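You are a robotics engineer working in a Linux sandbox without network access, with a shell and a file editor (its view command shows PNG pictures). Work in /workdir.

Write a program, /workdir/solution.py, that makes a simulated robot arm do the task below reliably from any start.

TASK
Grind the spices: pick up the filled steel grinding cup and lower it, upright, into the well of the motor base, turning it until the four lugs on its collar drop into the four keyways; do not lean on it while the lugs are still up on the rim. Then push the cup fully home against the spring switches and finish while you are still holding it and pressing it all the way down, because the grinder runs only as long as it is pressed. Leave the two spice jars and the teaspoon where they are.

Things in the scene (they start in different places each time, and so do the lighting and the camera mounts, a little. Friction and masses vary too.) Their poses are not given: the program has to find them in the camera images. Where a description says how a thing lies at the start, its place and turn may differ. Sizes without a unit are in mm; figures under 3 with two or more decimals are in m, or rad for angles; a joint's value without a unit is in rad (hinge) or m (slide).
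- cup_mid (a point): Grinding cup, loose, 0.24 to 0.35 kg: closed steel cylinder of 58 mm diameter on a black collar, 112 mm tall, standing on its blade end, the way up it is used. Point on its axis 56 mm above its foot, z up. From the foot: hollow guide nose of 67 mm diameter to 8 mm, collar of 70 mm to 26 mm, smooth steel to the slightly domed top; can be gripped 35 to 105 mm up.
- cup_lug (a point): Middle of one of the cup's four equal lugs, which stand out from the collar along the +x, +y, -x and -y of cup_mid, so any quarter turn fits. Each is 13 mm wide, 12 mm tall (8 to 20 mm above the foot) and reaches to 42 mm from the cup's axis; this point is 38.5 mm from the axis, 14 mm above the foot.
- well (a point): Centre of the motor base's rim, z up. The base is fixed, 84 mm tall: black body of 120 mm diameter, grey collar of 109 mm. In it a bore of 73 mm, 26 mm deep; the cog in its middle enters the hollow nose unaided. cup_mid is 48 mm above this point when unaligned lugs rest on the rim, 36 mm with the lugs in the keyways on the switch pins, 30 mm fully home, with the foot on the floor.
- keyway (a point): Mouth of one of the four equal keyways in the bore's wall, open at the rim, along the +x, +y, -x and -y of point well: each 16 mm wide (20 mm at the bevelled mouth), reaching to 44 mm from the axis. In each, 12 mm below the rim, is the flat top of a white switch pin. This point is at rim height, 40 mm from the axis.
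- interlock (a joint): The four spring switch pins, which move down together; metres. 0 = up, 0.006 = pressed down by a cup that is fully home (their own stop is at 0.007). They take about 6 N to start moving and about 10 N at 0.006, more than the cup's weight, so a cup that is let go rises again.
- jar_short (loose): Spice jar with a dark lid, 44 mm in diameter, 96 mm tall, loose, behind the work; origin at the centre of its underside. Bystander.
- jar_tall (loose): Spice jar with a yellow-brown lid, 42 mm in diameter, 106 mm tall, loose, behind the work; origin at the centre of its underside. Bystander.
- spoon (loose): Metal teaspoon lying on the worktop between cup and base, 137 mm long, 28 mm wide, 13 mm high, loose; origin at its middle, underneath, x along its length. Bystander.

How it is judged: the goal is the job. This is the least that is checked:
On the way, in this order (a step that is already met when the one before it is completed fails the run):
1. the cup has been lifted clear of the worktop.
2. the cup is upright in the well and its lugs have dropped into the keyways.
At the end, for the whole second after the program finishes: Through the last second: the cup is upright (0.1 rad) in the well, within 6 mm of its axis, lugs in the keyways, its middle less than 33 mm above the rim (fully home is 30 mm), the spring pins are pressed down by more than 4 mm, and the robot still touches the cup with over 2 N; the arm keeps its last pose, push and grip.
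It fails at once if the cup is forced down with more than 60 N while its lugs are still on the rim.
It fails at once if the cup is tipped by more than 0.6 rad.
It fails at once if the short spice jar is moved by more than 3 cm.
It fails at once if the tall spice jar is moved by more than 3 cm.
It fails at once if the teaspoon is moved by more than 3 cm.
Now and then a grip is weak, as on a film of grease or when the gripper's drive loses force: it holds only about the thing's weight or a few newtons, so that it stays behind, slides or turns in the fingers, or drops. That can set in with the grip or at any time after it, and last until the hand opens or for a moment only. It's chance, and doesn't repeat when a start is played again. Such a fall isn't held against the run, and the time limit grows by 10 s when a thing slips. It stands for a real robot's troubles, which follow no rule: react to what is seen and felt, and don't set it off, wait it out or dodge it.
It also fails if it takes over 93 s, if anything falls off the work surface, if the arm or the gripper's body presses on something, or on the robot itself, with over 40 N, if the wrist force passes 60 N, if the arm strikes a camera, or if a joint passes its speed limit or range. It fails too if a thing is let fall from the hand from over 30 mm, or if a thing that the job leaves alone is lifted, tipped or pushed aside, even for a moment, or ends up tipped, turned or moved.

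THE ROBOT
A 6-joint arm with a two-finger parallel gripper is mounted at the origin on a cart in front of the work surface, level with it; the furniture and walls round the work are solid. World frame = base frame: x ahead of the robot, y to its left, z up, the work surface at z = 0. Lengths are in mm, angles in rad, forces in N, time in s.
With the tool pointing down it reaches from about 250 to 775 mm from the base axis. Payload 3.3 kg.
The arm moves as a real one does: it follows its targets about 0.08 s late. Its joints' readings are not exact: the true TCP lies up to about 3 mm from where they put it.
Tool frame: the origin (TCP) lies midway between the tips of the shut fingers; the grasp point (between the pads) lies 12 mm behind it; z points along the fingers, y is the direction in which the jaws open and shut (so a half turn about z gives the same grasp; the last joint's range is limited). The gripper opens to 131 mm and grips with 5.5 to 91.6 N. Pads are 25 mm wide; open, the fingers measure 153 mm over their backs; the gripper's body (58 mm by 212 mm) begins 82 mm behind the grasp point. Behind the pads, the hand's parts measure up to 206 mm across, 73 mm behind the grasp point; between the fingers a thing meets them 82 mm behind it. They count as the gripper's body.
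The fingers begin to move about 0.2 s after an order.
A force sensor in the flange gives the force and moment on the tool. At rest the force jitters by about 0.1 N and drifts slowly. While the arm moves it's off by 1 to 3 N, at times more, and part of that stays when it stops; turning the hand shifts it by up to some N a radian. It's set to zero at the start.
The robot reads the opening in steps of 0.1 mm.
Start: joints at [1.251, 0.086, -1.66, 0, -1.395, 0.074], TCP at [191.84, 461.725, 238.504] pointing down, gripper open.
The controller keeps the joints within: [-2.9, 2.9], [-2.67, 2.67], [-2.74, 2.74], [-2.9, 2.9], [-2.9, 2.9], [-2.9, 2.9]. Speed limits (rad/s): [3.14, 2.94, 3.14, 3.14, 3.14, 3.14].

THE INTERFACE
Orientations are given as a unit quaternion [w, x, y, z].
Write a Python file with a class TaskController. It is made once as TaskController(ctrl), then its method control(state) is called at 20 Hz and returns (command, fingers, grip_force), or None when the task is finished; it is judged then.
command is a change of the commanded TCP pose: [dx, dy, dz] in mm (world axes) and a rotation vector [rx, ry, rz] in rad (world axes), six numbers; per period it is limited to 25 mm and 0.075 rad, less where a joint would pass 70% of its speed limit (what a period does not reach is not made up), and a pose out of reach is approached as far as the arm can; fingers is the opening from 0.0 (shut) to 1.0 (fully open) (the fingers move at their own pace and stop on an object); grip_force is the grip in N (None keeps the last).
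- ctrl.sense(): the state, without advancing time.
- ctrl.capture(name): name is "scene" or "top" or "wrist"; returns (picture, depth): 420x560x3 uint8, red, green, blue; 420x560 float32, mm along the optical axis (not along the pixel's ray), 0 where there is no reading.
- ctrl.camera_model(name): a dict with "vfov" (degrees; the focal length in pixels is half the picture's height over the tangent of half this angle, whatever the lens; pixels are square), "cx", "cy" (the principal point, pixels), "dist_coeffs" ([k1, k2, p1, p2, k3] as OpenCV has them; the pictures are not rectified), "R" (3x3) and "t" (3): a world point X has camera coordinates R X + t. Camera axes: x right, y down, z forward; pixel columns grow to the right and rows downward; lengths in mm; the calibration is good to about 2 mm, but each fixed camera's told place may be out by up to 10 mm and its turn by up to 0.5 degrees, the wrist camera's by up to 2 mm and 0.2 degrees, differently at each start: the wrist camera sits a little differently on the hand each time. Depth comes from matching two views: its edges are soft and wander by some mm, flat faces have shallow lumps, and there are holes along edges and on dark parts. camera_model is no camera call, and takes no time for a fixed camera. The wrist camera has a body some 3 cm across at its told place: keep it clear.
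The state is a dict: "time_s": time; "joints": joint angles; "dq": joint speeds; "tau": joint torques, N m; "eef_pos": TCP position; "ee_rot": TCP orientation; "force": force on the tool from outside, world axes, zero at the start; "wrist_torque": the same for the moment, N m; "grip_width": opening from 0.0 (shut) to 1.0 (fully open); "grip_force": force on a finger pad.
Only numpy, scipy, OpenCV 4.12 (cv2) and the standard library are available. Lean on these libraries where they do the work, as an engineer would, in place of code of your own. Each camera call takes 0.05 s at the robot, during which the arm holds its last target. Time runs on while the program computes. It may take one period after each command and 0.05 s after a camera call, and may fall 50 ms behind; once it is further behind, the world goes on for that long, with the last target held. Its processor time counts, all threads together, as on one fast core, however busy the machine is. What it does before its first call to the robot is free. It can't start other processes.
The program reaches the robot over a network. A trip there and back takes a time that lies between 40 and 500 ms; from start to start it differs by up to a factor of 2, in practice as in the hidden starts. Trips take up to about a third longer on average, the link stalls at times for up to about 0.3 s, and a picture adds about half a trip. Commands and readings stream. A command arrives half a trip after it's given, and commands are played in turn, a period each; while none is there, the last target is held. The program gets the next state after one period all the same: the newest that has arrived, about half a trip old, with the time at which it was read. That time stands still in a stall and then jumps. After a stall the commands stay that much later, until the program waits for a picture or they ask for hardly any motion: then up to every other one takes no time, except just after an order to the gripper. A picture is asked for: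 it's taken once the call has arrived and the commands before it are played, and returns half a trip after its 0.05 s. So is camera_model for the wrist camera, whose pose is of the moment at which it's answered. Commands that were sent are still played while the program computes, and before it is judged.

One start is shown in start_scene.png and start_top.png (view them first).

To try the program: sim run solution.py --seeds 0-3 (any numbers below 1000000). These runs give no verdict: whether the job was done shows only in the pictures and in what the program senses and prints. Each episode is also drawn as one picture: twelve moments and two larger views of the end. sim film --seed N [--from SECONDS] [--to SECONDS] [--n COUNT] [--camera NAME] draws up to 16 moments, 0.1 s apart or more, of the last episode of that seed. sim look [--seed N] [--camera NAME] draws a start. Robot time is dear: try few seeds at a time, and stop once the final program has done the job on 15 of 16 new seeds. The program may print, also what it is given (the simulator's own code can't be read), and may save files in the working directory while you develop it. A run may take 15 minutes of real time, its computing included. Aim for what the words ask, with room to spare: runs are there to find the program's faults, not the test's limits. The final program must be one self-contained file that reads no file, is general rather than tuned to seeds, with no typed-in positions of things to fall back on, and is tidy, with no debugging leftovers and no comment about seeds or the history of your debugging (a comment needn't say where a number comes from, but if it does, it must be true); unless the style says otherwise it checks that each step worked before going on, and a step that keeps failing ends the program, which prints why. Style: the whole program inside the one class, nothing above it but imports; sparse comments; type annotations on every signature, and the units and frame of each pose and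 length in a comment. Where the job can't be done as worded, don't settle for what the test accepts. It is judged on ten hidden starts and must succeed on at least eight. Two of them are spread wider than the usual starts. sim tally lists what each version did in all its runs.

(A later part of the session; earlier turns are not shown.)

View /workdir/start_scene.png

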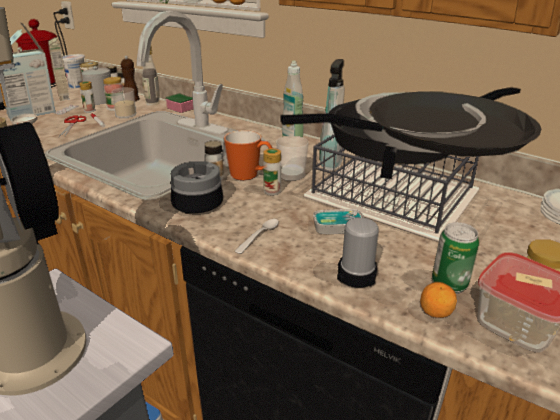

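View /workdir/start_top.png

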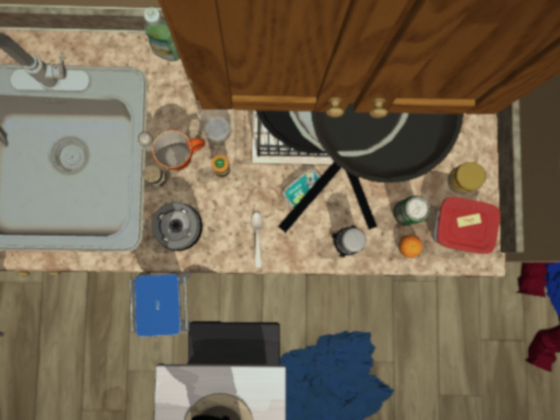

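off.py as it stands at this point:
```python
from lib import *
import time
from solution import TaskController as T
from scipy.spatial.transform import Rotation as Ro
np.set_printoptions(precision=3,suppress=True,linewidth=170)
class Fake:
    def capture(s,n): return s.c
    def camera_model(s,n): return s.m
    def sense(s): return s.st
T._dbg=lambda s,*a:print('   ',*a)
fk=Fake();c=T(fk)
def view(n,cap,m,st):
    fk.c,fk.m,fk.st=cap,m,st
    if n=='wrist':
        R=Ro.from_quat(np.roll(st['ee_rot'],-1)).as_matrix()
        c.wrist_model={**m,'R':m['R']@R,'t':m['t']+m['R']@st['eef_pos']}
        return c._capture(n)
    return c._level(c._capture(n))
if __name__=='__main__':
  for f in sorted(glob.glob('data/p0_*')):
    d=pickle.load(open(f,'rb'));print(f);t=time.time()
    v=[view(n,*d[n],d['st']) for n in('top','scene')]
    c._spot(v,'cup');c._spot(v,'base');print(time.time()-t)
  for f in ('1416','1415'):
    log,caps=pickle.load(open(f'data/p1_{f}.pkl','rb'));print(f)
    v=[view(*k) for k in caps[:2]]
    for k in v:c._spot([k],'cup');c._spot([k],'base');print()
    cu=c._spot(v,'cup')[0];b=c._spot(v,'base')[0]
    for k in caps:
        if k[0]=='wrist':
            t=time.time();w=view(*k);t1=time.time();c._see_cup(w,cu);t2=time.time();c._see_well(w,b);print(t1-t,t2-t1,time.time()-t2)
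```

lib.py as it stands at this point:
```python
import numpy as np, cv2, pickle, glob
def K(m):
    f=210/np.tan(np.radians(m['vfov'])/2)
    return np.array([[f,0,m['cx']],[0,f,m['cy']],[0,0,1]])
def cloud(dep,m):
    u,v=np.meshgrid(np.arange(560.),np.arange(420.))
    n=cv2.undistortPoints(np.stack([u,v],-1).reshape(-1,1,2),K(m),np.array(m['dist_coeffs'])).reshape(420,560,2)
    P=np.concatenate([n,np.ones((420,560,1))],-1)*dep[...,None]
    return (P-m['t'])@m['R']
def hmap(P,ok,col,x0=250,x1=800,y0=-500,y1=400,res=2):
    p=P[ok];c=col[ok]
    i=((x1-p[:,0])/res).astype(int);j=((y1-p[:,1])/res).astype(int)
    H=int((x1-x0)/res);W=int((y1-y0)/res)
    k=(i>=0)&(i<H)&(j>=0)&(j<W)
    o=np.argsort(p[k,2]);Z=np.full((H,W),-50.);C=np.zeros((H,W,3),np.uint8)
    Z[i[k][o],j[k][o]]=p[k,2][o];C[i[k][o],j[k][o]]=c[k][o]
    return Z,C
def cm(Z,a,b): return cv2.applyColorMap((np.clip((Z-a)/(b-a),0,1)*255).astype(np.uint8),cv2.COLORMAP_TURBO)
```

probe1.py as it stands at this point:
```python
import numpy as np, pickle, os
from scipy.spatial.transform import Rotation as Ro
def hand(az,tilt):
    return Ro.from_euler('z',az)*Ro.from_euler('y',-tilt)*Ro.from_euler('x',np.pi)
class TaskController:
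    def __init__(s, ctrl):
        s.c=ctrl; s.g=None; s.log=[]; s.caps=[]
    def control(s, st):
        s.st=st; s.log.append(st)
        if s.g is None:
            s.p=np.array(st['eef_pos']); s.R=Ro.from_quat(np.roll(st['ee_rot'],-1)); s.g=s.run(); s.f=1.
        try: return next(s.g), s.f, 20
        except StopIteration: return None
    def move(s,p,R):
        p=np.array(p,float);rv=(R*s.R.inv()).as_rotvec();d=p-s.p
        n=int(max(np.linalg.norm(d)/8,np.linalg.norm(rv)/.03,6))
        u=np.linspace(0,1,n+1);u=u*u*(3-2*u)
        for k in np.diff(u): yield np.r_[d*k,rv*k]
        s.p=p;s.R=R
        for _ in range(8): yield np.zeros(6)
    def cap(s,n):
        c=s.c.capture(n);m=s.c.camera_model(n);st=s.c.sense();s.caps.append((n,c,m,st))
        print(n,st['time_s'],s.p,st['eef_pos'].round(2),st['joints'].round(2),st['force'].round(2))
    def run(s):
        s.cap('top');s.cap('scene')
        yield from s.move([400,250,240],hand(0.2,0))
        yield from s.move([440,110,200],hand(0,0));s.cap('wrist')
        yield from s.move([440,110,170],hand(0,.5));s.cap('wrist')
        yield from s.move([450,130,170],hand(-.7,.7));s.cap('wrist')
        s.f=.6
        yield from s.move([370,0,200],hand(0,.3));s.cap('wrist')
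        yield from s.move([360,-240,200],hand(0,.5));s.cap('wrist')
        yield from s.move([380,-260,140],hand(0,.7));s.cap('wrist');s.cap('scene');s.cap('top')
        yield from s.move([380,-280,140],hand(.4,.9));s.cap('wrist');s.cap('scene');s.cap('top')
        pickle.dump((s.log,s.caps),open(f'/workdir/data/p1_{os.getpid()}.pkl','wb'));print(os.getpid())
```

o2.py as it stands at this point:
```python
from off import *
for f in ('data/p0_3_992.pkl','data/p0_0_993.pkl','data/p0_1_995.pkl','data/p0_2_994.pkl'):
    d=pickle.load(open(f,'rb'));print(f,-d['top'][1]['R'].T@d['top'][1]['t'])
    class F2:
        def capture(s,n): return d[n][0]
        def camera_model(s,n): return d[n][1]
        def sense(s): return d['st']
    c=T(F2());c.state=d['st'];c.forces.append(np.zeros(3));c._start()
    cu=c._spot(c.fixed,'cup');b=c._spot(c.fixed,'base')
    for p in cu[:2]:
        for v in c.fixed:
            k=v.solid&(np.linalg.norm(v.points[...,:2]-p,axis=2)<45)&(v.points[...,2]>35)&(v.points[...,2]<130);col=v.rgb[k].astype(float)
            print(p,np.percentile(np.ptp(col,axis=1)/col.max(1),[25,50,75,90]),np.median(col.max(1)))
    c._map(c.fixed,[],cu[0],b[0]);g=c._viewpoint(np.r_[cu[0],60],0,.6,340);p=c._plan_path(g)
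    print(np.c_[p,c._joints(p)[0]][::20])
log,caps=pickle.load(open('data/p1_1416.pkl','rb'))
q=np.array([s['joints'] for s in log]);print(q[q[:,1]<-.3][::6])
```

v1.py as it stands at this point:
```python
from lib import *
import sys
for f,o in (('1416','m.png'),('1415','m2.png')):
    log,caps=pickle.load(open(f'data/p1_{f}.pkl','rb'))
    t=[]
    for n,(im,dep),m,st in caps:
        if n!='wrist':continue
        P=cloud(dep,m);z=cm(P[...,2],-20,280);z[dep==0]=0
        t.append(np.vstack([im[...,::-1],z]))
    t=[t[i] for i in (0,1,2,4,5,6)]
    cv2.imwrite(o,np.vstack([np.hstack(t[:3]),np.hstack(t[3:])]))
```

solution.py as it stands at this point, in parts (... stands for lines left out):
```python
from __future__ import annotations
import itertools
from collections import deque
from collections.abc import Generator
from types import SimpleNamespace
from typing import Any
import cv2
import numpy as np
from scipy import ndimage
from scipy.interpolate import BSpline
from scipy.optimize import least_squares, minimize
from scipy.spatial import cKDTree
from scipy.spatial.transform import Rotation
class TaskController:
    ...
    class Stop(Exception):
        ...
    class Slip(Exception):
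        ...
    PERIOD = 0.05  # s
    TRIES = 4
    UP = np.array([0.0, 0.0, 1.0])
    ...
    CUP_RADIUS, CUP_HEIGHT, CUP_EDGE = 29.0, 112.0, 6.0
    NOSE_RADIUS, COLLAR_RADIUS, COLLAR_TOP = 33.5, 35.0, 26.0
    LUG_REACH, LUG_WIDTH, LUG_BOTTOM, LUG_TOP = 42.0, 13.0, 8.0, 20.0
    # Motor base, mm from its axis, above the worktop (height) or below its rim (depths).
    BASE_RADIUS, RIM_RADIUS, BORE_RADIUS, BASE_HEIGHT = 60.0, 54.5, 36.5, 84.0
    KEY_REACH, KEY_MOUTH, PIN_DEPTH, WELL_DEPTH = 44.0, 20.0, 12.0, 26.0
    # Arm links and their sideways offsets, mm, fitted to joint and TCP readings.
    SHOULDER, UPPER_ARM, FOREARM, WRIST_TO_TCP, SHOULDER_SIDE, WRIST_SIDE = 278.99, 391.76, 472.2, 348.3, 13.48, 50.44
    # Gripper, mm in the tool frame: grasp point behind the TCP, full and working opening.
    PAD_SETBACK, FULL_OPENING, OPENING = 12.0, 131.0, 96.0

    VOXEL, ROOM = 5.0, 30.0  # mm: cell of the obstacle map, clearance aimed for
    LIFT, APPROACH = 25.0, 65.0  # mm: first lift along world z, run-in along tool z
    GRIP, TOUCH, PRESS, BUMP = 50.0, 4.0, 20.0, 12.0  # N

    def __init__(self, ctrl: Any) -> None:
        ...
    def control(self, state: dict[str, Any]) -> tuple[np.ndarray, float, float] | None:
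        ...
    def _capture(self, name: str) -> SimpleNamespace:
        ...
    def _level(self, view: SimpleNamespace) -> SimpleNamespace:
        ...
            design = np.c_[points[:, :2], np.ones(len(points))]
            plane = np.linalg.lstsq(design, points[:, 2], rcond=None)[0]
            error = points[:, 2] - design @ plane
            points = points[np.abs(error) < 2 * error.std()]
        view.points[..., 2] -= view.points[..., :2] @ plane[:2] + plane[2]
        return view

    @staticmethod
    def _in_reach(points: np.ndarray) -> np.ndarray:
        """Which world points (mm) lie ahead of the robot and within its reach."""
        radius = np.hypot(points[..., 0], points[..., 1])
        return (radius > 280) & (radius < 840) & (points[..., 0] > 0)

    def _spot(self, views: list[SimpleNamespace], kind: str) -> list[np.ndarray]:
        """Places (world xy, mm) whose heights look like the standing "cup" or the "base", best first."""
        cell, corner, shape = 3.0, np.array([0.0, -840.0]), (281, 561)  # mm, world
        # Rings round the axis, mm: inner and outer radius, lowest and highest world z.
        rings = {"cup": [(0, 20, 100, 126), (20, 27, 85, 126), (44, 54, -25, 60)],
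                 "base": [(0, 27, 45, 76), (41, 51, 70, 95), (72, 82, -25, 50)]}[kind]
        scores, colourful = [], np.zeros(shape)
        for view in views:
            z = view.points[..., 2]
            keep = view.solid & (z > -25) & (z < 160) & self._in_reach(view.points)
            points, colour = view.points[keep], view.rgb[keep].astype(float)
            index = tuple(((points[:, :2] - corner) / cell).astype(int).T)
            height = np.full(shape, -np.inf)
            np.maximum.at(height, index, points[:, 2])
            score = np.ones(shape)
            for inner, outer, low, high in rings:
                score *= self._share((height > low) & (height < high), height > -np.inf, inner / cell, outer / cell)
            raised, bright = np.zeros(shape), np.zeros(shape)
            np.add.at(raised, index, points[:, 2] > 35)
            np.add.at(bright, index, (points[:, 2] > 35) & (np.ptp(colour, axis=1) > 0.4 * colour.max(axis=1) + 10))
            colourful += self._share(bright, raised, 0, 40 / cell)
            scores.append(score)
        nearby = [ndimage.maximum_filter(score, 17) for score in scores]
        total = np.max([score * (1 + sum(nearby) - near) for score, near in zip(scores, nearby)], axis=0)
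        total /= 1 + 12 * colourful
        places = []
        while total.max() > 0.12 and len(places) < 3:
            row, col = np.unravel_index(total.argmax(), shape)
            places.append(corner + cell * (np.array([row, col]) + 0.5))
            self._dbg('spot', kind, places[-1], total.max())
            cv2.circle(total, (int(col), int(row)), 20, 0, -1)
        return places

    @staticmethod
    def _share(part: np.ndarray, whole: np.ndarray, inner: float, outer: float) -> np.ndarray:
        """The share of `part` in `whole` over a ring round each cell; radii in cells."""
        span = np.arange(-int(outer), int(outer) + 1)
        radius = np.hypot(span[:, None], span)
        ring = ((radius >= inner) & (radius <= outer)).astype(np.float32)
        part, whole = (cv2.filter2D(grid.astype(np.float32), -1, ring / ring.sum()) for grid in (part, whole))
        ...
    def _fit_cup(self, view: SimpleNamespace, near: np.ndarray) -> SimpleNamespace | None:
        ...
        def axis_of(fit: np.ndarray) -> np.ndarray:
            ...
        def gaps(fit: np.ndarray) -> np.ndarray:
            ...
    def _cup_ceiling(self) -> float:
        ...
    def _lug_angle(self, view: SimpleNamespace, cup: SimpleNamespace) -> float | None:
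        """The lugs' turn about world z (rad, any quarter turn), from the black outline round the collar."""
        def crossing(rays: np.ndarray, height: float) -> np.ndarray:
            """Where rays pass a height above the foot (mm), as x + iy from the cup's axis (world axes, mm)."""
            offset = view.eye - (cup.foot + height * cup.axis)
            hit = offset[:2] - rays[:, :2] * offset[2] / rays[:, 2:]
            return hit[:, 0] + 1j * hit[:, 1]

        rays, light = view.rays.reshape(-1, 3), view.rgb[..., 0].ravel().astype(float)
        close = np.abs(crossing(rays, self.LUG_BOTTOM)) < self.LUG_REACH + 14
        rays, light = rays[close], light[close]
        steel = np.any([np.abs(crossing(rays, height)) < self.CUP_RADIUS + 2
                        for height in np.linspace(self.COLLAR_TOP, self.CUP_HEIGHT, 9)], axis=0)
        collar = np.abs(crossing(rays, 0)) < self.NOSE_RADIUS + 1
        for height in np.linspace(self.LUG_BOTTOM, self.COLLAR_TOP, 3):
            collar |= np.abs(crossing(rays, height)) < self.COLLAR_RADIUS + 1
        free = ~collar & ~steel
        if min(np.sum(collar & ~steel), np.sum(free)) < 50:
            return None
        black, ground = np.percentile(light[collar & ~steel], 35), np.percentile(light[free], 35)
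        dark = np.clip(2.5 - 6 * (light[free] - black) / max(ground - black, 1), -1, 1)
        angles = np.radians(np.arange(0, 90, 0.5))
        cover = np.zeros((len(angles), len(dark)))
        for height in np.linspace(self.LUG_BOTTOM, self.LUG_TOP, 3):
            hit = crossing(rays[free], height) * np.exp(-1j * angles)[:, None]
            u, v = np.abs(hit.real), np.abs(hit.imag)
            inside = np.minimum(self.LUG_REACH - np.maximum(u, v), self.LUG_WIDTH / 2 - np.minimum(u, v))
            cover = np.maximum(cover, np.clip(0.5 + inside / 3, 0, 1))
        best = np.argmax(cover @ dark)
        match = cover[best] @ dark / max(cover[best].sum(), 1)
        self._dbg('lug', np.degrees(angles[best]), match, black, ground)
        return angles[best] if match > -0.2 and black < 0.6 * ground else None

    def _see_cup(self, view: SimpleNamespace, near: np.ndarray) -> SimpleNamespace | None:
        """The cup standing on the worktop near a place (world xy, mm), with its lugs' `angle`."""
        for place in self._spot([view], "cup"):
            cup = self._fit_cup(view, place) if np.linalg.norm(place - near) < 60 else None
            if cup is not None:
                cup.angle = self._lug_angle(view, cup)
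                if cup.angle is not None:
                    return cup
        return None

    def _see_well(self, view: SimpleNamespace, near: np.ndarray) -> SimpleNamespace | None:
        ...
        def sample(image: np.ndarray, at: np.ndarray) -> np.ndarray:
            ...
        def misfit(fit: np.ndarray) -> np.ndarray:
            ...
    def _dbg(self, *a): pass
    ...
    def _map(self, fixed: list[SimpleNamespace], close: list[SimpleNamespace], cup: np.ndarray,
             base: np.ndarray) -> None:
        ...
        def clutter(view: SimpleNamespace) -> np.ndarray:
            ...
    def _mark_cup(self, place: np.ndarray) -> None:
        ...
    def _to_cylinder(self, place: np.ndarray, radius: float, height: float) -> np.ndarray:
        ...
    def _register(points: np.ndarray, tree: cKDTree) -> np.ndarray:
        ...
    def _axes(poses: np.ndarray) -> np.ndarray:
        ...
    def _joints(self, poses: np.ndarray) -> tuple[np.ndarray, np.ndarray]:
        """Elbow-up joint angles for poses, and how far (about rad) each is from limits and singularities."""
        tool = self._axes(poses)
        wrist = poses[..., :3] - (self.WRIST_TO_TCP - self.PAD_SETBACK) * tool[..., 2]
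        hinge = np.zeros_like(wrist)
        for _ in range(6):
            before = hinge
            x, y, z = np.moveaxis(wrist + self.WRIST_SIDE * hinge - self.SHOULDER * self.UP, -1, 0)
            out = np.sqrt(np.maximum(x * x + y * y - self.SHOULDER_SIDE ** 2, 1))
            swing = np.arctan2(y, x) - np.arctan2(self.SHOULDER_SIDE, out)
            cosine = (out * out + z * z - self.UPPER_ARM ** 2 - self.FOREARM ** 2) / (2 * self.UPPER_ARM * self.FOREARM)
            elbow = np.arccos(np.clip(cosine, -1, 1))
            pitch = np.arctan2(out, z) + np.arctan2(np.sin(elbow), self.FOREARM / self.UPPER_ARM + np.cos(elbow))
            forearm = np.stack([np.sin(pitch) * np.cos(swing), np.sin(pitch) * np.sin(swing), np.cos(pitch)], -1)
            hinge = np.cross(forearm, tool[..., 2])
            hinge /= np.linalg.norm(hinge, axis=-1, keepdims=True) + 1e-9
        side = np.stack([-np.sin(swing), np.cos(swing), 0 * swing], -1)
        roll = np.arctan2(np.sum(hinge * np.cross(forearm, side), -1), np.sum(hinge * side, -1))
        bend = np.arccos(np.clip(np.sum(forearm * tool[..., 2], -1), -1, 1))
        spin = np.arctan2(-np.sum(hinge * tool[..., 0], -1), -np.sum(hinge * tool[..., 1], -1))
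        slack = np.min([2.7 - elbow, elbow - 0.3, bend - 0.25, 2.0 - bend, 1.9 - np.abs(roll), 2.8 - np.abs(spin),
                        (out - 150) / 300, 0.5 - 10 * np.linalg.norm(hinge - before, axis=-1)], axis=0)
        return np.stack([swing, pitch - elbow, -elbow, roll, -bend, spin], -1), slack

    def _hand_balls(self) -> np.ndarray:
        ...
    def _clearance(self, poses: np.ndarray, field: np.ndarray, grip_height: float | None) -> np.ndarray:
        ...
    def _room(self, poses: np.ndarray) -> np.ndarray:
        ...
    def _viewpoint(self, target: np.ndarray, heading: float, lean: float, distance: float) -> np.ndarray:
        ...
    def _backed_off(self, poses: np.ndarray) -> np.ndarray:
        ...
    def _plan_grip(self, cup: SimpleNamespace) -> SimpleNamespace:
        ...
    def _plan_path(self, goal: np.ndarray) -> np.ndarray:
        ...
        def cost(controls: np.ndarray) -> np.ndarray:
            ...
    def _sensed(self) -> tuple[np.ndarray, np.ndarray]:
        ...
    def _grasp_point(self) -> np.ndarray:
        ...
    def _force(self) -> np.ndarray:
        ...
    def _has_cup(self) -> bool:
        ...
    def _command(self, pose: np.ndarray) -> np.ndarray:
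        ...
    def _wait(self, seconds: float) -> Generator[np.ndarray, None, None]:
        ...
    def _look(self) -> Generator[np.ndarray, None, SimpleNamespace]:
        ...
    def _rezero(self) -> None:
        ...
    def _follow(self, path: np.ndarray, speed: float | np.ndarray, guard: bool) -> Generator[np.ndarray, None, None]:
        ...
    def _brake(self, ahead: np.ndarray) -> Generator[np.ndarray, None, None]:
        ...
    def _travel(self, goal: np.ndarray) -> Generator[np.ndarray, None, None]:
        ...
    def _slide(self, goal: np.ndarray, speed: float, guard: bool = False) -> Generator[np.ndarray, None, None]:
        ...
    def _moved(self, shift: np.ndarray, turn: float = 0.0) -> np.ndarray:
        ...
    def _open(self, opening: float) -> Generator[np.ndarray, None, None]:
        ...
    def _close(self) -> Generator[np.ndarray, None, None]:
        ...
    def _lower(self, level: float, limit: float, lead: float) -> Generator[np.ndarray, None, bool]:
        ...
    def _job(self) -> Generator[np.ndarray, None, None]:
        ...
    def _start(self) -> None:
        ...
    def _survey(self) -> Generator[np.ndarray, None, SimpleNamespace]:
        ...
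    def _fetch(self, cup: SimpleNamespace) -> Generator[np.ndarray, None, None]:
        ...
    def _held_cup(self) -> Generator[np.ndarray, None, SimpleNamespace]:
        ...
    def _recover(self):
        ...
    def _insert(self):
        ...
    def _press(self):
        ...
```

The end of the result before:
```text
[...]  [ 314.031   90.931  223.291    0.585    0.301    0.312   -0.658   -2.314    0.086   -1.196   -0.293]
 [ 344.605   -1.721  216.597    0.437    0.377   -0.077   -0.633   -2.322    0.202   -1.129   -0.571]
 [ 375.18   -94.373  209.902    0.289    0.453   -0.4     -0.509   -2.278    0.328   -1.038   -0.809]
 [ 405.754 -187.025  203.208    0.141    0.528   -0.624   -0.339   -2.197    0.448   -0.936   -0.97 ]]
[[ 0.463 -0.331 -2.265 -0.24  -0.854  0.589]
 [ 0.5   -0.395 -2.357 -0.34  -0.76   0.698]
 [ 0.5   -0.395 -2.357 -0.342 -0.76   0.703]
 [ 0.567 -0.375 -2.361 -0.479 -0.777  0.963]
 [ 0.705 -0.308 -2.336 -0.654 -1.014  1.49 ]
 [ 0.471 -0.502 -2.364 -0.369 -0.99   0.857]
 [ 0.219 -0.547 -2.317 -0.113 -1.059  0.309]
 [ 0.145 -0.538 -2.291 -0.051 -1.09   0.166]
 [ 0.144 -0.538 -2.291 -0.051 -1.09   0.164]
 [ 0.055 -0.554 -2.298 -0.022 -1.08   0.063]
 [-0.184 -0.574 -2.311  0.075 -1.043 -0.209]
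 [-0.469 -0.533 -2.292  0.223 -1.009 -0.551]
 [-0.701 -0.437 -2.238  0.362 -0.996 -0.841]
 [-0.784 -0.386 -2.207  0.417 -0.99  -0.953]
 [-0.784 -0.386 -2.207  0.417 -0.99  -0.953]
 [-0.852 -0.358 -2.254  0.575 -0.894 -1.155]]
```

```bash
cd /workdir; python3 - <<'E'
from off import *
P=np.array([[192,461,250,1.18,0],[160,450,400,2.6,0.2],[60,420,480,3.2,1.0],[60,380,520,3.6,1.35]])
for a,b in zip(P,P[1:]): print(c._joints(np.linspace(a,b,5))[0])
s=open('probe1.py').read()
a=s.index("        s.cap('top');s.cap('scene')");b=s.index("        pickle.dump")
s=s[:a]+'''        s.cap('top');s.cap('scene');s.cap('wrist')
        yield from s.move([160,450,390],hand(2.6,0.2))
        yield from s.move([50,420,474],hand(3.2,1.0));s.cap('wrist')
        yield from s.move([50,375,517],hand(3.6,1.35));s.cap('wrist')
'''+s[b:].replace('p1_','p2_')
open('probe2.py','w').write(s)
E
sim run probe2.py --seeds 0; cat > v3.py <<'E'
from lib import *
log,caps=pickle.load(open(glob.glob('data/p2_*')[0],'rb'))
I=np.zeros((840,1000,3),np.uint8);I[::50]=50;I[:,::50]=50;I[500]=120;I[:,500]=120
P=np.vstack([cloud(d,m)[d>0] for n,(im,d),m,st in caps]);P=P[(P[:,2]>-60)&(P[:,2]<900)];P=P[np.argsort(P[:,2])]
i=(500-P[:,0]/2).astype(int);j=(500-P[:,1]/2).astype(int);k=(i>=0)&(i<840)&(j>=0)&(j<1000)
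I[i[k],j[k]]=cm(P[k,2][:,None],-100,900)[:,0]
cv2.imwrite('m.png',np.hstack([np.vstack([c[1][0][...,::-1] for c in caps[-2:]]),I]))
for y in range(-600,500,100):
    h=P[(P[:,0]<-130)&(P[:,2]>300)&(abs(P[:,1]-y)<50)]
    if len(h):print(y,len(h),np.percentile(h[:,0],[50,90,99]).round(),h[:,2].max().round())
E
python3 v3.py
```

View /workdir/m.png

```text
[[ 1.25   0.085 -1.663  0.    -1.394  0.07 ]
 [ 1.254  0.017 -1.652  0.014 -1.424 -0.282]
 [ 1.236 -0.027 -1.615  0.061 -1.475 -0.658]
 [ 1.201 -0.036 -1.541  0.13  -1.561 -1.04 ]
 [ 1.166 -0.003 -1.427  0.199 -1.687 -1.408]]
[[ 1.166 -0.003 -1.427  0.199 -1.687 -1.408]
 [ 1.063 -0.004 -1.407  0.406 -1.77  -1.612]
 [ 0.982  0.043 -1.368  0.595 -1.898 -1.77 ]
 [ 0.939  0.119 -1.322  0.763 -2.044 -1.871]
 [ 0.936  0.207 -1.28   0.919 -2.19  -1.914]]
[[ 0.936  0.207 -1.28   0.919 -2.19  -1.914]
 [ 0.937  0.269 -1.236  0.975 -2.291 -1.94 ]
 [ 0.947  0.326 -1.196  1.032 -2.389 -1.95 ]
 [ 0.965  0.378 -1.163  1.094 -2.484 -1.942]
 [ 0.988  0.423 -1.139  1.164 -2.575 -1.915]]
seed 0: ran (12.97 s)
  peaks (forces smoothed over 0.04 s; joint_speed as a share of its limit): {'wrist_N': 1.3, 'joint_speed': 0.31}
  printed:
    top 0.55 [191.73909042 461.52818371 238.08710629] [191.73 461.54 238.09] [ 1.25  0.09 -1.66  0.   -1.4   0.07] [-0.06 -0.22 -0.07]
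    scene 1.3417 [191.73909042 461.52818371 238.08710629] [191.74 461.52 238.07] [ 1.25  0.09 -1.66  0.   -1.4   0.07] [ 0.22 -0.06 -0.17]
    wrist 2.6833 [191.73909042 461.52818371 238.08710629] [191.74 461.52 238.08] [ 1.25  0.09 -1.66  0.   -1.4   0.07] [ 0.03 -0.12 -0.05]
    wrist 8.8167 [ 50. 420. 474.] [ 50.3  420.27 474.2 ] [ 0.94  0.21 -1.28  0.92 -2.19 -1.91] [-3.68 -5.37  3.44]
    wrist 11.425 [ 50. 375. 517.] [ 49.96 375.17 517.54] [ 0.99  0.42 -1.14  1.17 -2.58 -1.91] [-1.73 -5.89  4.76]
    1688
seed 0 drawn, picture: /workdir/pics/film_9_0.png
1 run
-600 609 [-307. -299. -294.] 483.0
-500 1267 [-298. -295. -293.] 467.0
-400 985 [-300. -296. -281.] 484.0
-300 206 [-240. -231. -211.] 506.0
-200 926 [-300. -295. -218.] 503.0
-100 3016 [-295. -291. -289.] 509.0
0 9905 [-296. -288. -283.] 691.0
100 42064 [-391. -298. -285.] 766.0
200 4069 [-880. -856. -826.] 765.0
300 3805 [-962. -839. -826.] 761.0
400 5046 [-879. -835. -824.] 756.0
```

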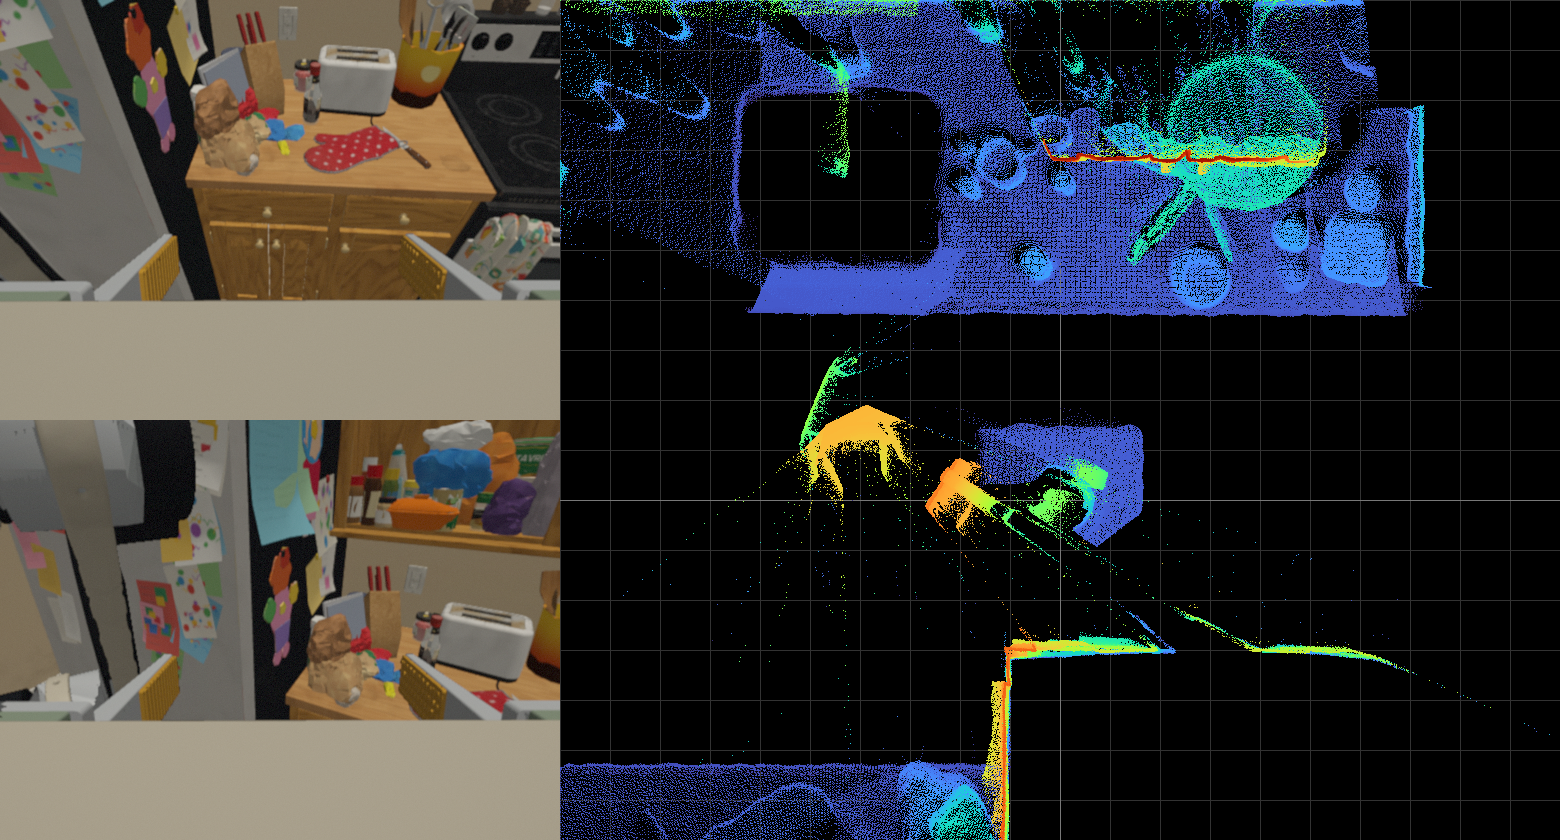

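```bash
cd /workdir; cat > v4.py <<'E'
from off import *
for g in ([364,65,203,0,.6],[385,65,210,0,.5]):
  for f in (.55,.62,.7): 
    p=np.array([192,461,250,1.177,0]);p=p+f*(np.array(g)-p);print(p,c._joints(p)[0])
I=np.zeros((800,1200,3),np.uint8);I[::50]=50;I[:,::50]=50;I[200]=120;I[:,300]=120;I[:,900]=120
for f in glob.glob('data/p[12]_*'):
  for n,(im,d),m,st in pickle.load(open(f,'rb'))[1]:
    q=st['joints'];R=(Ro.from_euler('z',q[0])*Ro.from_euler('y',q[1])).as_matrix()
    P=(cloud(d,m)[d>0]-[0,0,279])@R-[0,0,391.76]
    P=P[(abs(P[:,0])<250)&(abs(P[:,1])<250)&(P[:,2]<190)&(P[:,2]>-590)]
    for o,a in((300,0),(900,1)): I[(200-P[:,2]).astype(int),(o+P[:,a]).astype(int)]=(255,255,0) if n=='wrist' else (0,255,255)
cv2.imwrite('m.png',I)
E
python3 v4.py
```

View /workdir/m.png

```text
[286.6  243.2  224.15   0.53   0.33] [ 0.91  -0.535 -2.277 -0.136 -1.095  0.424]
[298.64  215.48  220.86    0.447   0.372] [ 0.858 -0.6   -2.333 -0.166 -1.07   0.466]
[312.4   183.8   217.1     0.353   0.42 ] [ 0.796 -0.666 -2.392 -0.204 -1.042  0.513]
[298.15  243.2   228.      0.53    0.275] [ 0.857 -0.457 -2.206 -0.096 -1.134  0.357]
[311.66  215.48  225.2     0.447   0.31 ] [ 0.795 -0.508 -2.252 -0.116 -1.107  0.385]
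[327.1   183.8   222.      0.353   0.35 ] [ 0.721 -0.557 -2.299 -0.141 -1.075  0.415]
```

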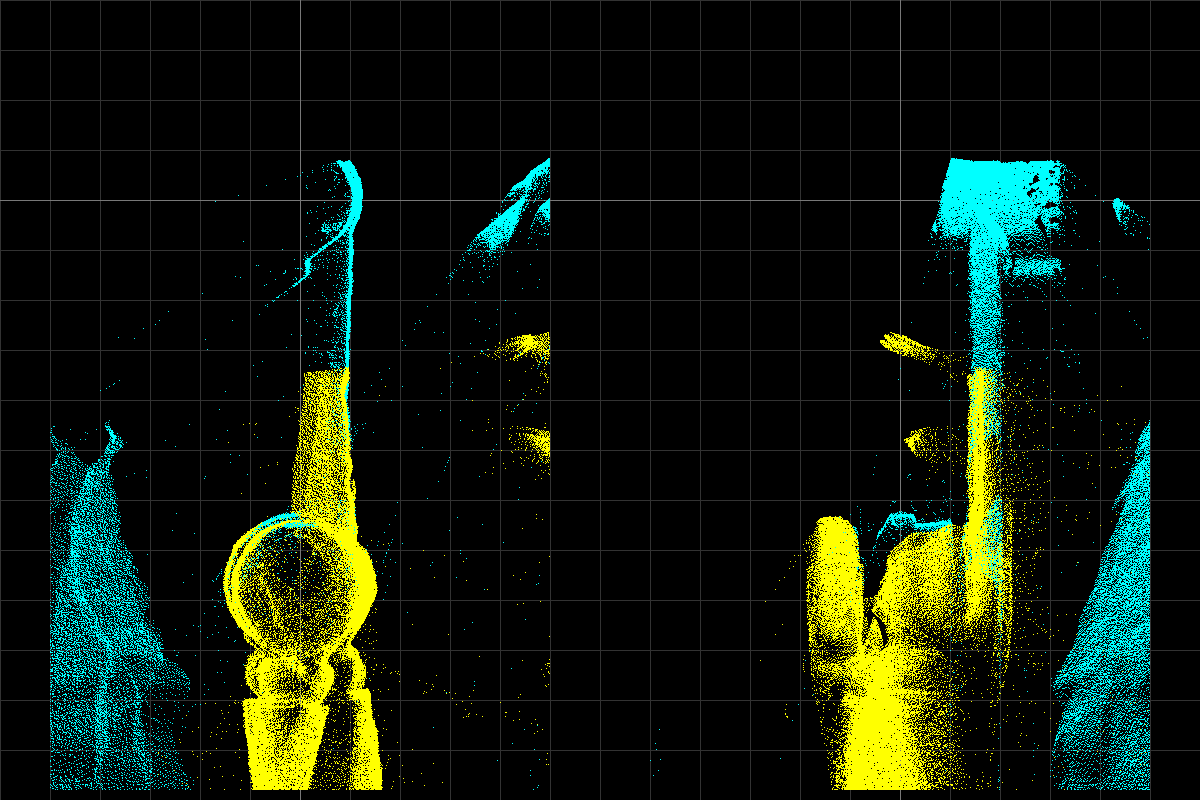

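```bash
cd /workdir; python3 - <<'E'
s=open('solution.py').read()
def rep(a,b):
    global s
    assert s.count(a)==1,(a,s.count(a)); s=s.replace(a,b)
def span(a,b,new):
    global s
    i=s.index(a);j=s.index(b,i) if b else len(s); s=s[:i]+new+s[j:]
span("            raised, bright =","            scores.append","")
rep("        total /= 1 + 12 * colourful\n","")
rep("scores, colourful = [], np.zeros(shape)","scores = []")
rep("""            keep = view.solid & (z > -25) & (z < 160) & self._in_reach(view.points)
            points, colour = view.points[keep], view.rgb[keep].astype(float)
""","""            points = view.points[view.solid & (z > -25) & (z < 160) & self._in_reach(view.points)]
""")
span("        places = []\n","    @staticmethod\n    def _share",'''        places, merits = [], []
        while total.max() > 0.12 and len(places) < 4:
            row, col = np.unravel_index(total.argmax(), shape)
            places.append(corner + cell * (np.array([row, col]) + 0.5))
            merits.append(total.max() / (1 + (max(self._motley(view, places[-1]) for view in views) / 0.025) ** 2))
            self._dbg('spot', kind, places[-1], total.max(), merits[-1], [self._motley(view, places[-1]) for view in views])
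            cv2.circle(total, (int(col), int(row)), 20, 0, -1)
        return [places[index] for index in np.argsort(merits)[::-1]]

    @staticmethod
    def _motley(view: SimpleNamespace, place: np.ndarray) -> float:
        """How much the hue varies over the thing at a place (world xy, mm); near zero for plain grey."""
        raised = view.solid & (view.points[..., 2] > 45) & (view.points[..., 2] < 125)
        colour = view.rgb[raised][np.linalg.norm(view.points[raised][:, :2] - place, axis=1) < 45].astype(float)
        if len(colour) < 20:
            return 0.0
        hue = (colour + 10) / (colour + 10).sum(axis=1, keepdims=True)
        return np.percentile(np.linalg.norm(hue - np.median(hue, axis=0), axis=1), 88)

''')
rep("match > -0.2 and black < 0.6 * ground","match > 0.1 and black < 0.5 * ground")
rep("""            cup = self._fit_cup(view, place) if np.linalg.norm(place - near) < 60 else None
            if cup is not None:
""","""            cup = self._fit_cup(view, place) if np.linalg.norm(place - near) < 60 else None
            if cup is not None and self._motley(view, cup.top[:2]) < 0.03:
""")
rep("""        slack = np.min([2.7""","""        behind = ((self.ELBOW_RADIUS - self.UPPER_ARM * np.sin(pitch - elbow)) * np.cos(swing)
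                  + self.ELBOW_SIDE * np.maximum(np.sin(swing), -0.2 * np.sin(swing)))
        slack = np.min([2.7""")
rep("""(out - 150) / 300, 0.5 - 10""","""(out - 150) / 300, (self.WRIST_RANGE - out) / 200, (self.REAR_RANGE - behind) / 200,
                        0.5 - 10""")
rep("""    # Gripper, mm""","""    ELBOW_RADIUS, ELBOW_SIDE = 62.0, 160.0  # mm: the elbow's drum and how far it stands out to the left
    # The fixed cameras miss the furniture behind and beside the robot, so the elbow stays within this distance
    # behind the base axis and the wrist within this distance round it, mm.
    REAR_RANGE, WRIST_RANGE = 275.0, 580.0
    # Gripper, mm""")
rep("how far (about rad) each is from limits and singularities","a margin to limits and singularities, good above zero")
open('solution.py','w').write(s)
E
cat > o2.py <<'E'
from off import *
for f in ('data/p0_3_992.pkl','data/p0_0_993.pkl','data/p0_1_995.pkl','data/p0_2_994.pkl'):
    d=pickle.load(open(f,'rb'));print(f)
    class F2:
        def capture(s,n): return d[n][0]
        def camera_model(s,n): return d[n][1]
        def sense(s): return d['st']
    k=T(F2());k.state=d['st'];k.forces.append(np.zeros(3));k._start()
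    cu=k._spot(k.fixed,'cup');b=k._spot(k.fixed,'base')
    t=time.time();k._map(k.fixed,[],cu[0],b[0]);print('map',time.time()-t)
    for o in (cu,b):
        t=time.time();g=k._viewpoint(np.r_[o[0],60],0,.6,340);p=k._plan_path(g);k.pose=g;print(g,k._joints(g),time.time()-t)
for f in ('1416','1415'):
    log,caps=pickle.load(open(f'data/p1_{f}.pkl','rb'));print(f)
    for k in caps[6:]:
        if k[0]=='wrist': print(c._see_cup(view(*k),np.array([540,-460])))
E
python3 o2.py
```

```text
data/p0_3_992.pkl
    spot cup [ 532.5 -463.5] 2.0 0.18797241828906688 [np.float64(0.04885968338068995), np.float64(0.07762030524894607)]
    spot cup [481.5  58.5] 1.6768803840966522 1.6158122508811603 [np.float64(0.003491562609528838), np.float64(0.00486017472448226)]
    spot cup [646.5   1.5] 0.4563492427742659 0.007421263400555978 [np.float64(0.19444170579760023), np.float64(0.11134681479484032)]
    spot base [ 445.5 -280.5] 1.9290780425071716 1.7353817775206006 [np.float64(0.007447591196974738), np.float64(0.008352242889559417)]
    spot base [745.5  22.5] 0.17502900654458903 0.10356319393011003 [np.float64(0.02076760710468487), np.float64(0.008057468279064077)]
map 0.19676446914672852
    path 25.0 53.38539 0.09072386662952397 [[191.7, 461.5, 250.1, 1.2, -0.0], [277.7, 335.3, 243.5, 1.1, 0.1], [333.0, 238.9, 229.5, 0.9, 0.2], [381.8, 141.7, 211.2, 0.8, 0.4]]
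[416.938   6.394 196.866   0.6     0.6  ] (array([-0.264, -0.444, -2.299,  0.557, -0.947, -1.118]), np.float64(0.22261774008100857)) 0.12109136581420898
[ 362.794 -287.051  196.866    0.       0.6  ] (array([-0.944, -0.265, -2.172,  0.599, -0.946, -1.231]), np.float64(0.49998683666835986)) 0.006061553955078125
data/p0_0_993.pkl
    spot cup [ 523.5 -451.5] 2.0 0.07482976787135508 [np.float64(0.05149530219715711), np.float64(0.12680529203293733)]
    spot cup [ 457.5 -313.5] 1.9894737005233765 1.9016873875280522 [np.float64(0.0028953268891533856), np.float64(0.0053713549226149715)]
    spot cup [613.5  22.5] 0.5878427308956924 0.0096137515499984 [np.float64(0.19388467735574985), np.float64(0.15603160555942286)]
    spot base [451.5  91.5] 1.4469021722455215 1.1901143826942935 [np.float64(0.011582413885445283), np.float64(0.01161269022747536)]
    spot base [ 595.5 -568.5] 0.17164433079952637 0.009155698072847026 [np.float64(0.030778097664087255), np.float64(0.10531876785193499)]
    spot base [748.5  40.5] 0.15943018455773747 0.1410115599439704 [np.float64(0.007710974185425681), np.float64(0.009035272360388895)]
    spot base [ 478.5 -661.5] 0.12339284709338351 0.0013518292187708664 [np.float64(0.2375374033686005), np.float64(0.23025999722674395)]
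map 0.18048906326293945
    path 25.0 68.73863 0.11828033934733582 [[191.7, 461.5, 250.1, 1.2, -0.0], [275.7, 270.7, 244.2, 0.9, -0.0], [338.2, 75.7, 226.2, 0.6, 0.1], [361.9, -127.4, 210.6, 0.3, 0.4]]
[ 374.793 -320.054  196.846    0.       0.6  ] (array([-0.972, -0.165, -2.09 ,  0.613, -0.946, -1.27 ]), np.float64(0.4999950143966811)) 0.11443710327148438
    path 25.0 61.64414 0.08385581937268 [[374.8, -320.1, 196.8, 0.0, 0.6], [398.6, -221.1, 180.3, -0.2, 0.6], [409.9, -128.4, 168.7, -0.4, 0.5], [418.0, 5.4, 167.2, -0.5, 0.5]]
[379.538 132.791 196.846  -0.6     0.6  ] (array([ 0.903, -0.288, -2.315, -0.661, -1.161,  1.789]), np.float64(0.21087240169508006)) 0.1171269416809082
data/p0_1_995.pkl
    spot cup [ 526.5 -454.5] 2.0 0.07871359033086249 [np.float64(0.0642397081113151), np.float64(0.12351258266771546)]
    spot cup [565.5  31.5] 1.9014692679498353 1.820945815983341 [np.float64(0.0036929688438581735), np.float64(0.005257178090826797)]
    spot cup [814.5 151.5] 0.1990320599266635 0.003709473068937108 [np.float64(0.18140954380364277), np.float64(0.1383728105334154)]
    spot base [ 424.5 -274.5] 1.9270381725420869 1.6481976070050508 [np.float64(0.010282846350462282), np.float64(0.010168614161756)]
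    spot base [754.5  25.5] 0.2628278885081607 0.07825886216717368 [np.float64(0.03839305355057004), np.float64(0.009020219736303296)]
map 0.1875147819519043
    path 25.0 53.619026 0.13428484736615842 [[191.7, 461.5, 250.1, 1.2, -0.0], [288.2, 347.1, 231.3, 0.8, 0.1], [358.6, 253.6, 215.6, 0.6, 0.3], [420.4, 167.4, 206.9, 0.3, 0.4]]
[482.79   24.959 196.848   0.      0.6  ] (array([ 0.207, -0.394, -2.346, -0.205, -0.609,  0.341]), np.float64(0.171592070341253)) 0.12178587913513184
    path 25.0 32.01562 0.14185354575272555 [[482.8, 25.0, 196.8, 0.0, 0.6], [448.1, -58.3, 198.6, -0.0, 0.6], [412.0, -133.8, 193.7, 0.0, 0.6], [372.5, -212.1, 194.2, -0.0, 0.6]]
[ 341.79  -281.041  196.848    0.       0.6  ] (array([-0.987, -0.312, -2.207,  0.604, -0.979, -1.263]), np.float64(0.49320220043160923)) 0.12000894546508789
data/p0_2_994.pkl
    spot cup [ 532.5 -472.5] 2.0 0.08373199934737265 [np.float64(0.054170748162180114), np.float64(0.11959758267486055)]
    spot cup [ 514.5 -268.5] 1.9803921580314636 1.8433397782537677 [np.float64(0.0026061876389210283), np.float64(0.006816800775041718)]
    spot cup [631.5  28.5] 0.3472395479640141 0.005267536873588765 [np.float64(0.20143340668085621), np.float64(0.12908529136145924)]
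    spot base [439.5  73.5] 1.6313713128514393 1.3193703184735457 [np.float64(0.010140546274215874), np.float64(0.012157230275192919)]
    spot base [757.5  22.5] 0.2187818934912739 0.1844031207738509 [np.float64(0.01079446344047268), np.float64(0.008618986304189976)]
    spot base [ 592.5 -562.5] 0.13003941830791865 0.0022841464568254415 [np.float64(0.18696807233607662), np.float64(0.1126126590823694)]
map 0.18119359016418457
    path 25.0 42.9017 0.10541782015954425 [[191.7, 461.5, 250.1, 1.2, -0.0], [283.8, 277.4, 242.2, 0.9, 0.0], [346.5, 101.0, 223.5, 0.6, 0.1], [392.1, -71.4, 212.8, 0.3, 0.3]]
[ 431.8   -275.044  196.848    0.       0.6  ] (array([-0.769, -0.174, -2.103,  0.557, -0.838, -1.069]), np.float64(0.49999435923758817)) 0.10512113571166992
    path 25.0 42.9017 0.0828004345253521 [[431.8, -275.0, 196.8, 0.0, 0.6], [426.0, -170.7, 178.0, -0.2, 0.6], [428.3, -76.7, 179.0, -0.4, 0.5], [415.8, 27.1, 174.7, -0.5, 0.5]]
[367.549 114.795 196.848  -0.6     0.6  ] (array([ 0.898, -0.354, -2.362, -0.657, -1.174,  1.772]), np.float64(0.13296945650689282)) 0.10507369041442871
1416
    spot cup [529.5  43.5] 1.0 0.915373998957897 [np.float64(0.007601383294233991)]
    spot cup [ 532.5 -463.5] 1.0 0.016011492447939844 [np.float64(0.19598332175100958)]
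    spot cup [652.5  40.5] 0.587175421481422 0.011197274759487823 [np.float64(0.1793027061168368)]
    cupfit [ 529.925 -455.477  108.709    0.004   -0.038] 0.7836700336700336 2376
None
    spot cup [ 538.5 -457.5] 0.9901961088180542 0.01382773786992628 [np.float64(0.21007350943423111)]
    spot cup [643.5  31.5] 0.4762982086279759 0.009218214682116746 [np.float64(0.17795583495126996)]
    cupfit [ 527.575 -455.972  106.826    0.02    -0.019] 0.7607212475633528 2052
None
    spot cup [529.5  37.5] 1.0 0.9230929277868196 [np.float64(0.007216064992156226)]
    spot cup [607.5 184.5] 0.6027253225759639 0.10154998608170872 [np.float64(0.0555385989631939)]
    spot cup [ 541.5 -463.5] 0.5271694743333555 0.006912856481494203 [np.float64(0.21688026990651482)]
    spot cup [649.5  37.5] 0.4897761465056476 0.009381862935995543 [np.float64(0.17889342634912483)]
    cupfit [ 530.919 -456.499  112.131    0.028   -0.   ] 0.7672297297297297 2960
None
1415
    spot cup [ 478.5 -121.5] 1.0 0.9499651964250303 [np.float64(0.005737494219941517)]
    spot cup [ 526.5 -460.5] 1.0 0.039233586675111815 [np.float64(0.1237143018590631)]
    spot cup [637.5  28.5] 0.6990487865829621 0.023711557984111866 [np.float64(0.1334198072945563)]
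    cupfit [ 531.924 -460.231  108.802    0.016   -0.019] 0.765554182117841 2427
None
    spot cup [ 475.5 -121.5] 1.0 0.9390524647803457 [np.float64(0.006369027934502858)]
    spot cup [ 526.5 -466.5] 1.0 0.03029082180223063 [np.float64(0.14145074322853826)]
    spot cup [631.5  25.5] 0.5593913270566162 0.01525659196763063 [np.float64(0.14930160213220794)]
    cupfit [ 528.209 -461.331  107.191    0.011   -0.03 ] 0.7974504249291785 2118
None
    spot cup [ 481.5 -121.5] 1.0 0.9275557773582763 [np.float64(0.006986696363807145)]
    spot cup [ 532.5 -460.5] 1.0 0.023198137711256596 [np.float64(0.1622245906786774)]
    spot cup [601.5   1.5] 0.804005217718526 0.022214629360557653 [np.float64(0.1483083802439152)]
    spot cup [670.5  67.5] 0.6345195902098059 0.117948666114653 [np.float64(0.05231888388044633)]
    cupfit [ 533.05  -460.473  112.165    0.033    0.008] 0.748464040477051 2767
None
```

```bash
cd /workdir; cat solution.py devtail.py > dev.py; sim run dev.py --seeds 0,3
```

```text
seed 0: ran (32.55 s, 1.39 s of it while the program computed)
  peaks (forces smoothed over 0.04 s; joint_speed as a share of its limit): {'wrist_N': 10.56, 'joint_speed': 0.47}
  printed:
    [1.9] path 25.0 44.158806 0.10655478440917761 [[191.7, 461.5, 250.1, 1.2, -0.0], [288.7, 321.4, 235.0, 1.1, 0.1], [342.1, 228.0, 216.6, 1.0, 0.2], [383.3, 126.3, 205.6, 0.8, 0.4]]
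    [6.1] cupfit [471.744  52.437 110.752   0.003  -0.012] 0.9230769230769231 2769
    [6.1] lug 2.0 0.7243296333109329 15.0 115.0
    [9.0] well [ 443.475 -278.29    84.641] [0.975 2.21 ] 43.698119596127924 45 0.74523205 -0.633115512854829
    [9.0] plan namespace(merit=-6.454174056656133, lean=0.45, height=62.0, pick=-0.7199483164476609, place=0.007821162395139539, rooms=(88.60023, 33.09772))
    [11.2] well [ 442.552 -277.588   83.632] [ 0.052 -0.088] 44.90883430221123 45 0.85918653 -0.658719293027662
    [11.2] path 25.0 31.111053 0.1579521646400262 [[398.6, -285.2, 154.0, 0.0, 0.5], [408.9, -188.9, 157.8, -0.2, 0.5], [419.9, -96.6, 159.8, -0.4, 0.5], [423.9, 9.2, 162.1, -0.6, 0.5]]
    [15.1] cupfit [469.58   47.198 110.071   0.003  -0.011] 0.9586912065439673 2445
    [15.1] lug 1.5000000000000002 0.5469893785241052 20.0 132.0
    [20.4] cupfit [473.038  44.426 135.585   0.017  -0.018] 0.9649382716049383 2025
    [20.4] held [ 3.328 -2.725 50.412] 61.554037847929195 0.02454864358045549 foot [ 28.563 323.979 -60.013]
    [20.4] path 21.0 21.0 0.3144202274270489 [[469.4, 47.7, 85.1, -0.7, 0.5], [451.7, -41.0, 120.7, -0.5, 0.5], [433.2, -97.4, 139.4, -0.4, 0.5], [428.8, -166.9, 170.7, -0.2, 0.5]]
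    [24.7] cupfit [ 446.319 -277.744  215.588    0.022   -0.006] 0.9635288319369147 2029
    [24.7] held [ 3.935 -0.122 50.568] 61.40283885512618 0.022888958880479697 foot [ 1.28   0.463 19.986]
    [25.5] insert [ 438.784 -277.433  148.229    0.008    0.45 ] 145.03471410026543
    [29.3] blocked True -2.9004019124952833
    [30.7] cupfit [ 444.682 -277.816  193.798    0.037   -0.005] 0.9562043795620438 2055
    [30.7] held [ 4.965 -0.238 50.413] 61.5094663545396 0.037139121049679286 foot [-1.996  0.297 -1.757]
    Stopped: blocked.
    /workdir/data/r_17143_1787.pkl delay 0.73
seed 3: ran (36.6 s, 1.51 s of it while the program computed)
  peaks (forces smoothed over 0.04 s; joint_speed as a share of its limit): {'wrist_N': 16.48, 'joint_speed': 0.46}
  printed:
    [1.4] path 25.0 37.990196 0.10758109569990182 [[191.7, 461.5, 250.1, 1.2, -0.0], [282.7, 281.8, 243.4, 0.9, 0.0], [351.6, 91.9, 231.1, 0.6, 0.1], [391.9, -52.6, 221.1, 0.4, 0.3]]
    [6.4] cupfit [ 517.278 -260.274  110.188   -0.006   -0.012] 0.9472777394900069 2902
    [6.4] lug 82.0 0.574642491105734 43.0 148.0
    [6.4] path 25.0 37.990196 0.11887276362513007 [[434.8, -275.0, 196.8, 0.0, 0.6], [436.1, -168.7, 171.6, -0.2, 0.6], [439.0, -92.3, 174.3, -0.4, 0.5], [425.1, 21.2, 178.0, -0.5, 0.5]]
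    [10.1] well [435.892  77.416  81.007] [-0.608  0.916] 8.424794266158253 7 0.7114809 -0.6655197810934107
    [10.1] plan namespace(merit=-17.73121578796909, lean=0.82, height=62.0, pick=-0.06544984694978735, place=-1.3495794348375365, rooms=(30.41523, 84.85281))
    [12.7] well [438.295  59.336  82.912] [-1.205 -2.164] 61.286530444073854 58 0.37614572 -0.2226860136249075
    [12.7] path 25.0 36.501293 0.09118706169981922 [[414.8, 141.4, 129.4, -1.3, 0.8], [428.1, 62.7, 143.4, -1.1, 0.7], [439.3, -33.5, 144.0, -0.8, 0.6], [431.3, -147.6, 134.8, -0.4, 0.7]]
    [17.5] cupfit [ 517.352 -261.699  111.166   -0.003   -0.012] 0.9655748663101604 2992
    [17.5] lug 82.0 0.6017902466941785 22.0 139.0
    [22.9] cupfit [ 517.371 -261.2    137.76    -0.009   -0.009] 0.9827586206896551 2378
    [22.9] held [-0.453 -0.416 51.509] 60.48071673475894 0.0132283960935633 foot [  80.115 -319.479  -57.142]
    [22.9] path 0.0 0.0 0.06504933669231638 [[517.5, -261.1, 86.2, 0.6, 0.8], [428.2, -275.5, 148.9, 0.1, 0.8], [446.5, -161.2, 187.1, -0.6, 0.8], [451.8, 28.5, 182.2, -1.4, 0.8]]
    [30.3] cupfit [437.63   61.416 207.332   0.005  -0.011] 0.9768674698795181 2075
    [30.3] held [-0.249  1.999 44.423] 67.56960968622721 0.011603838002932295 foot [-1.211  3.26  12.427]
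    [30.8] insert [438.96   57.256 153.973  -1.35    0.82 ] 150.48166232710665
    [33.9] blocked True -2.0642852475557163
    [34.9] cupfit [439.229  59.071 194.88   -0.     -0.008] 0.9747257987601335 2097
    [34.9] held [-0.385  2.106 44.732] 67.2645591395524 0.0078168418678085 foot [ 0.964  0.61  -0.029]
    Stopped: blocked.
    /workdir/data/r_17148_1786.pkl delay 0.61
seed 0 drawn, picture: /workdir/pics/film_11_0.png
seed 3 drawn, picture: /workdir/pics/film_11_3.png
2 run
```

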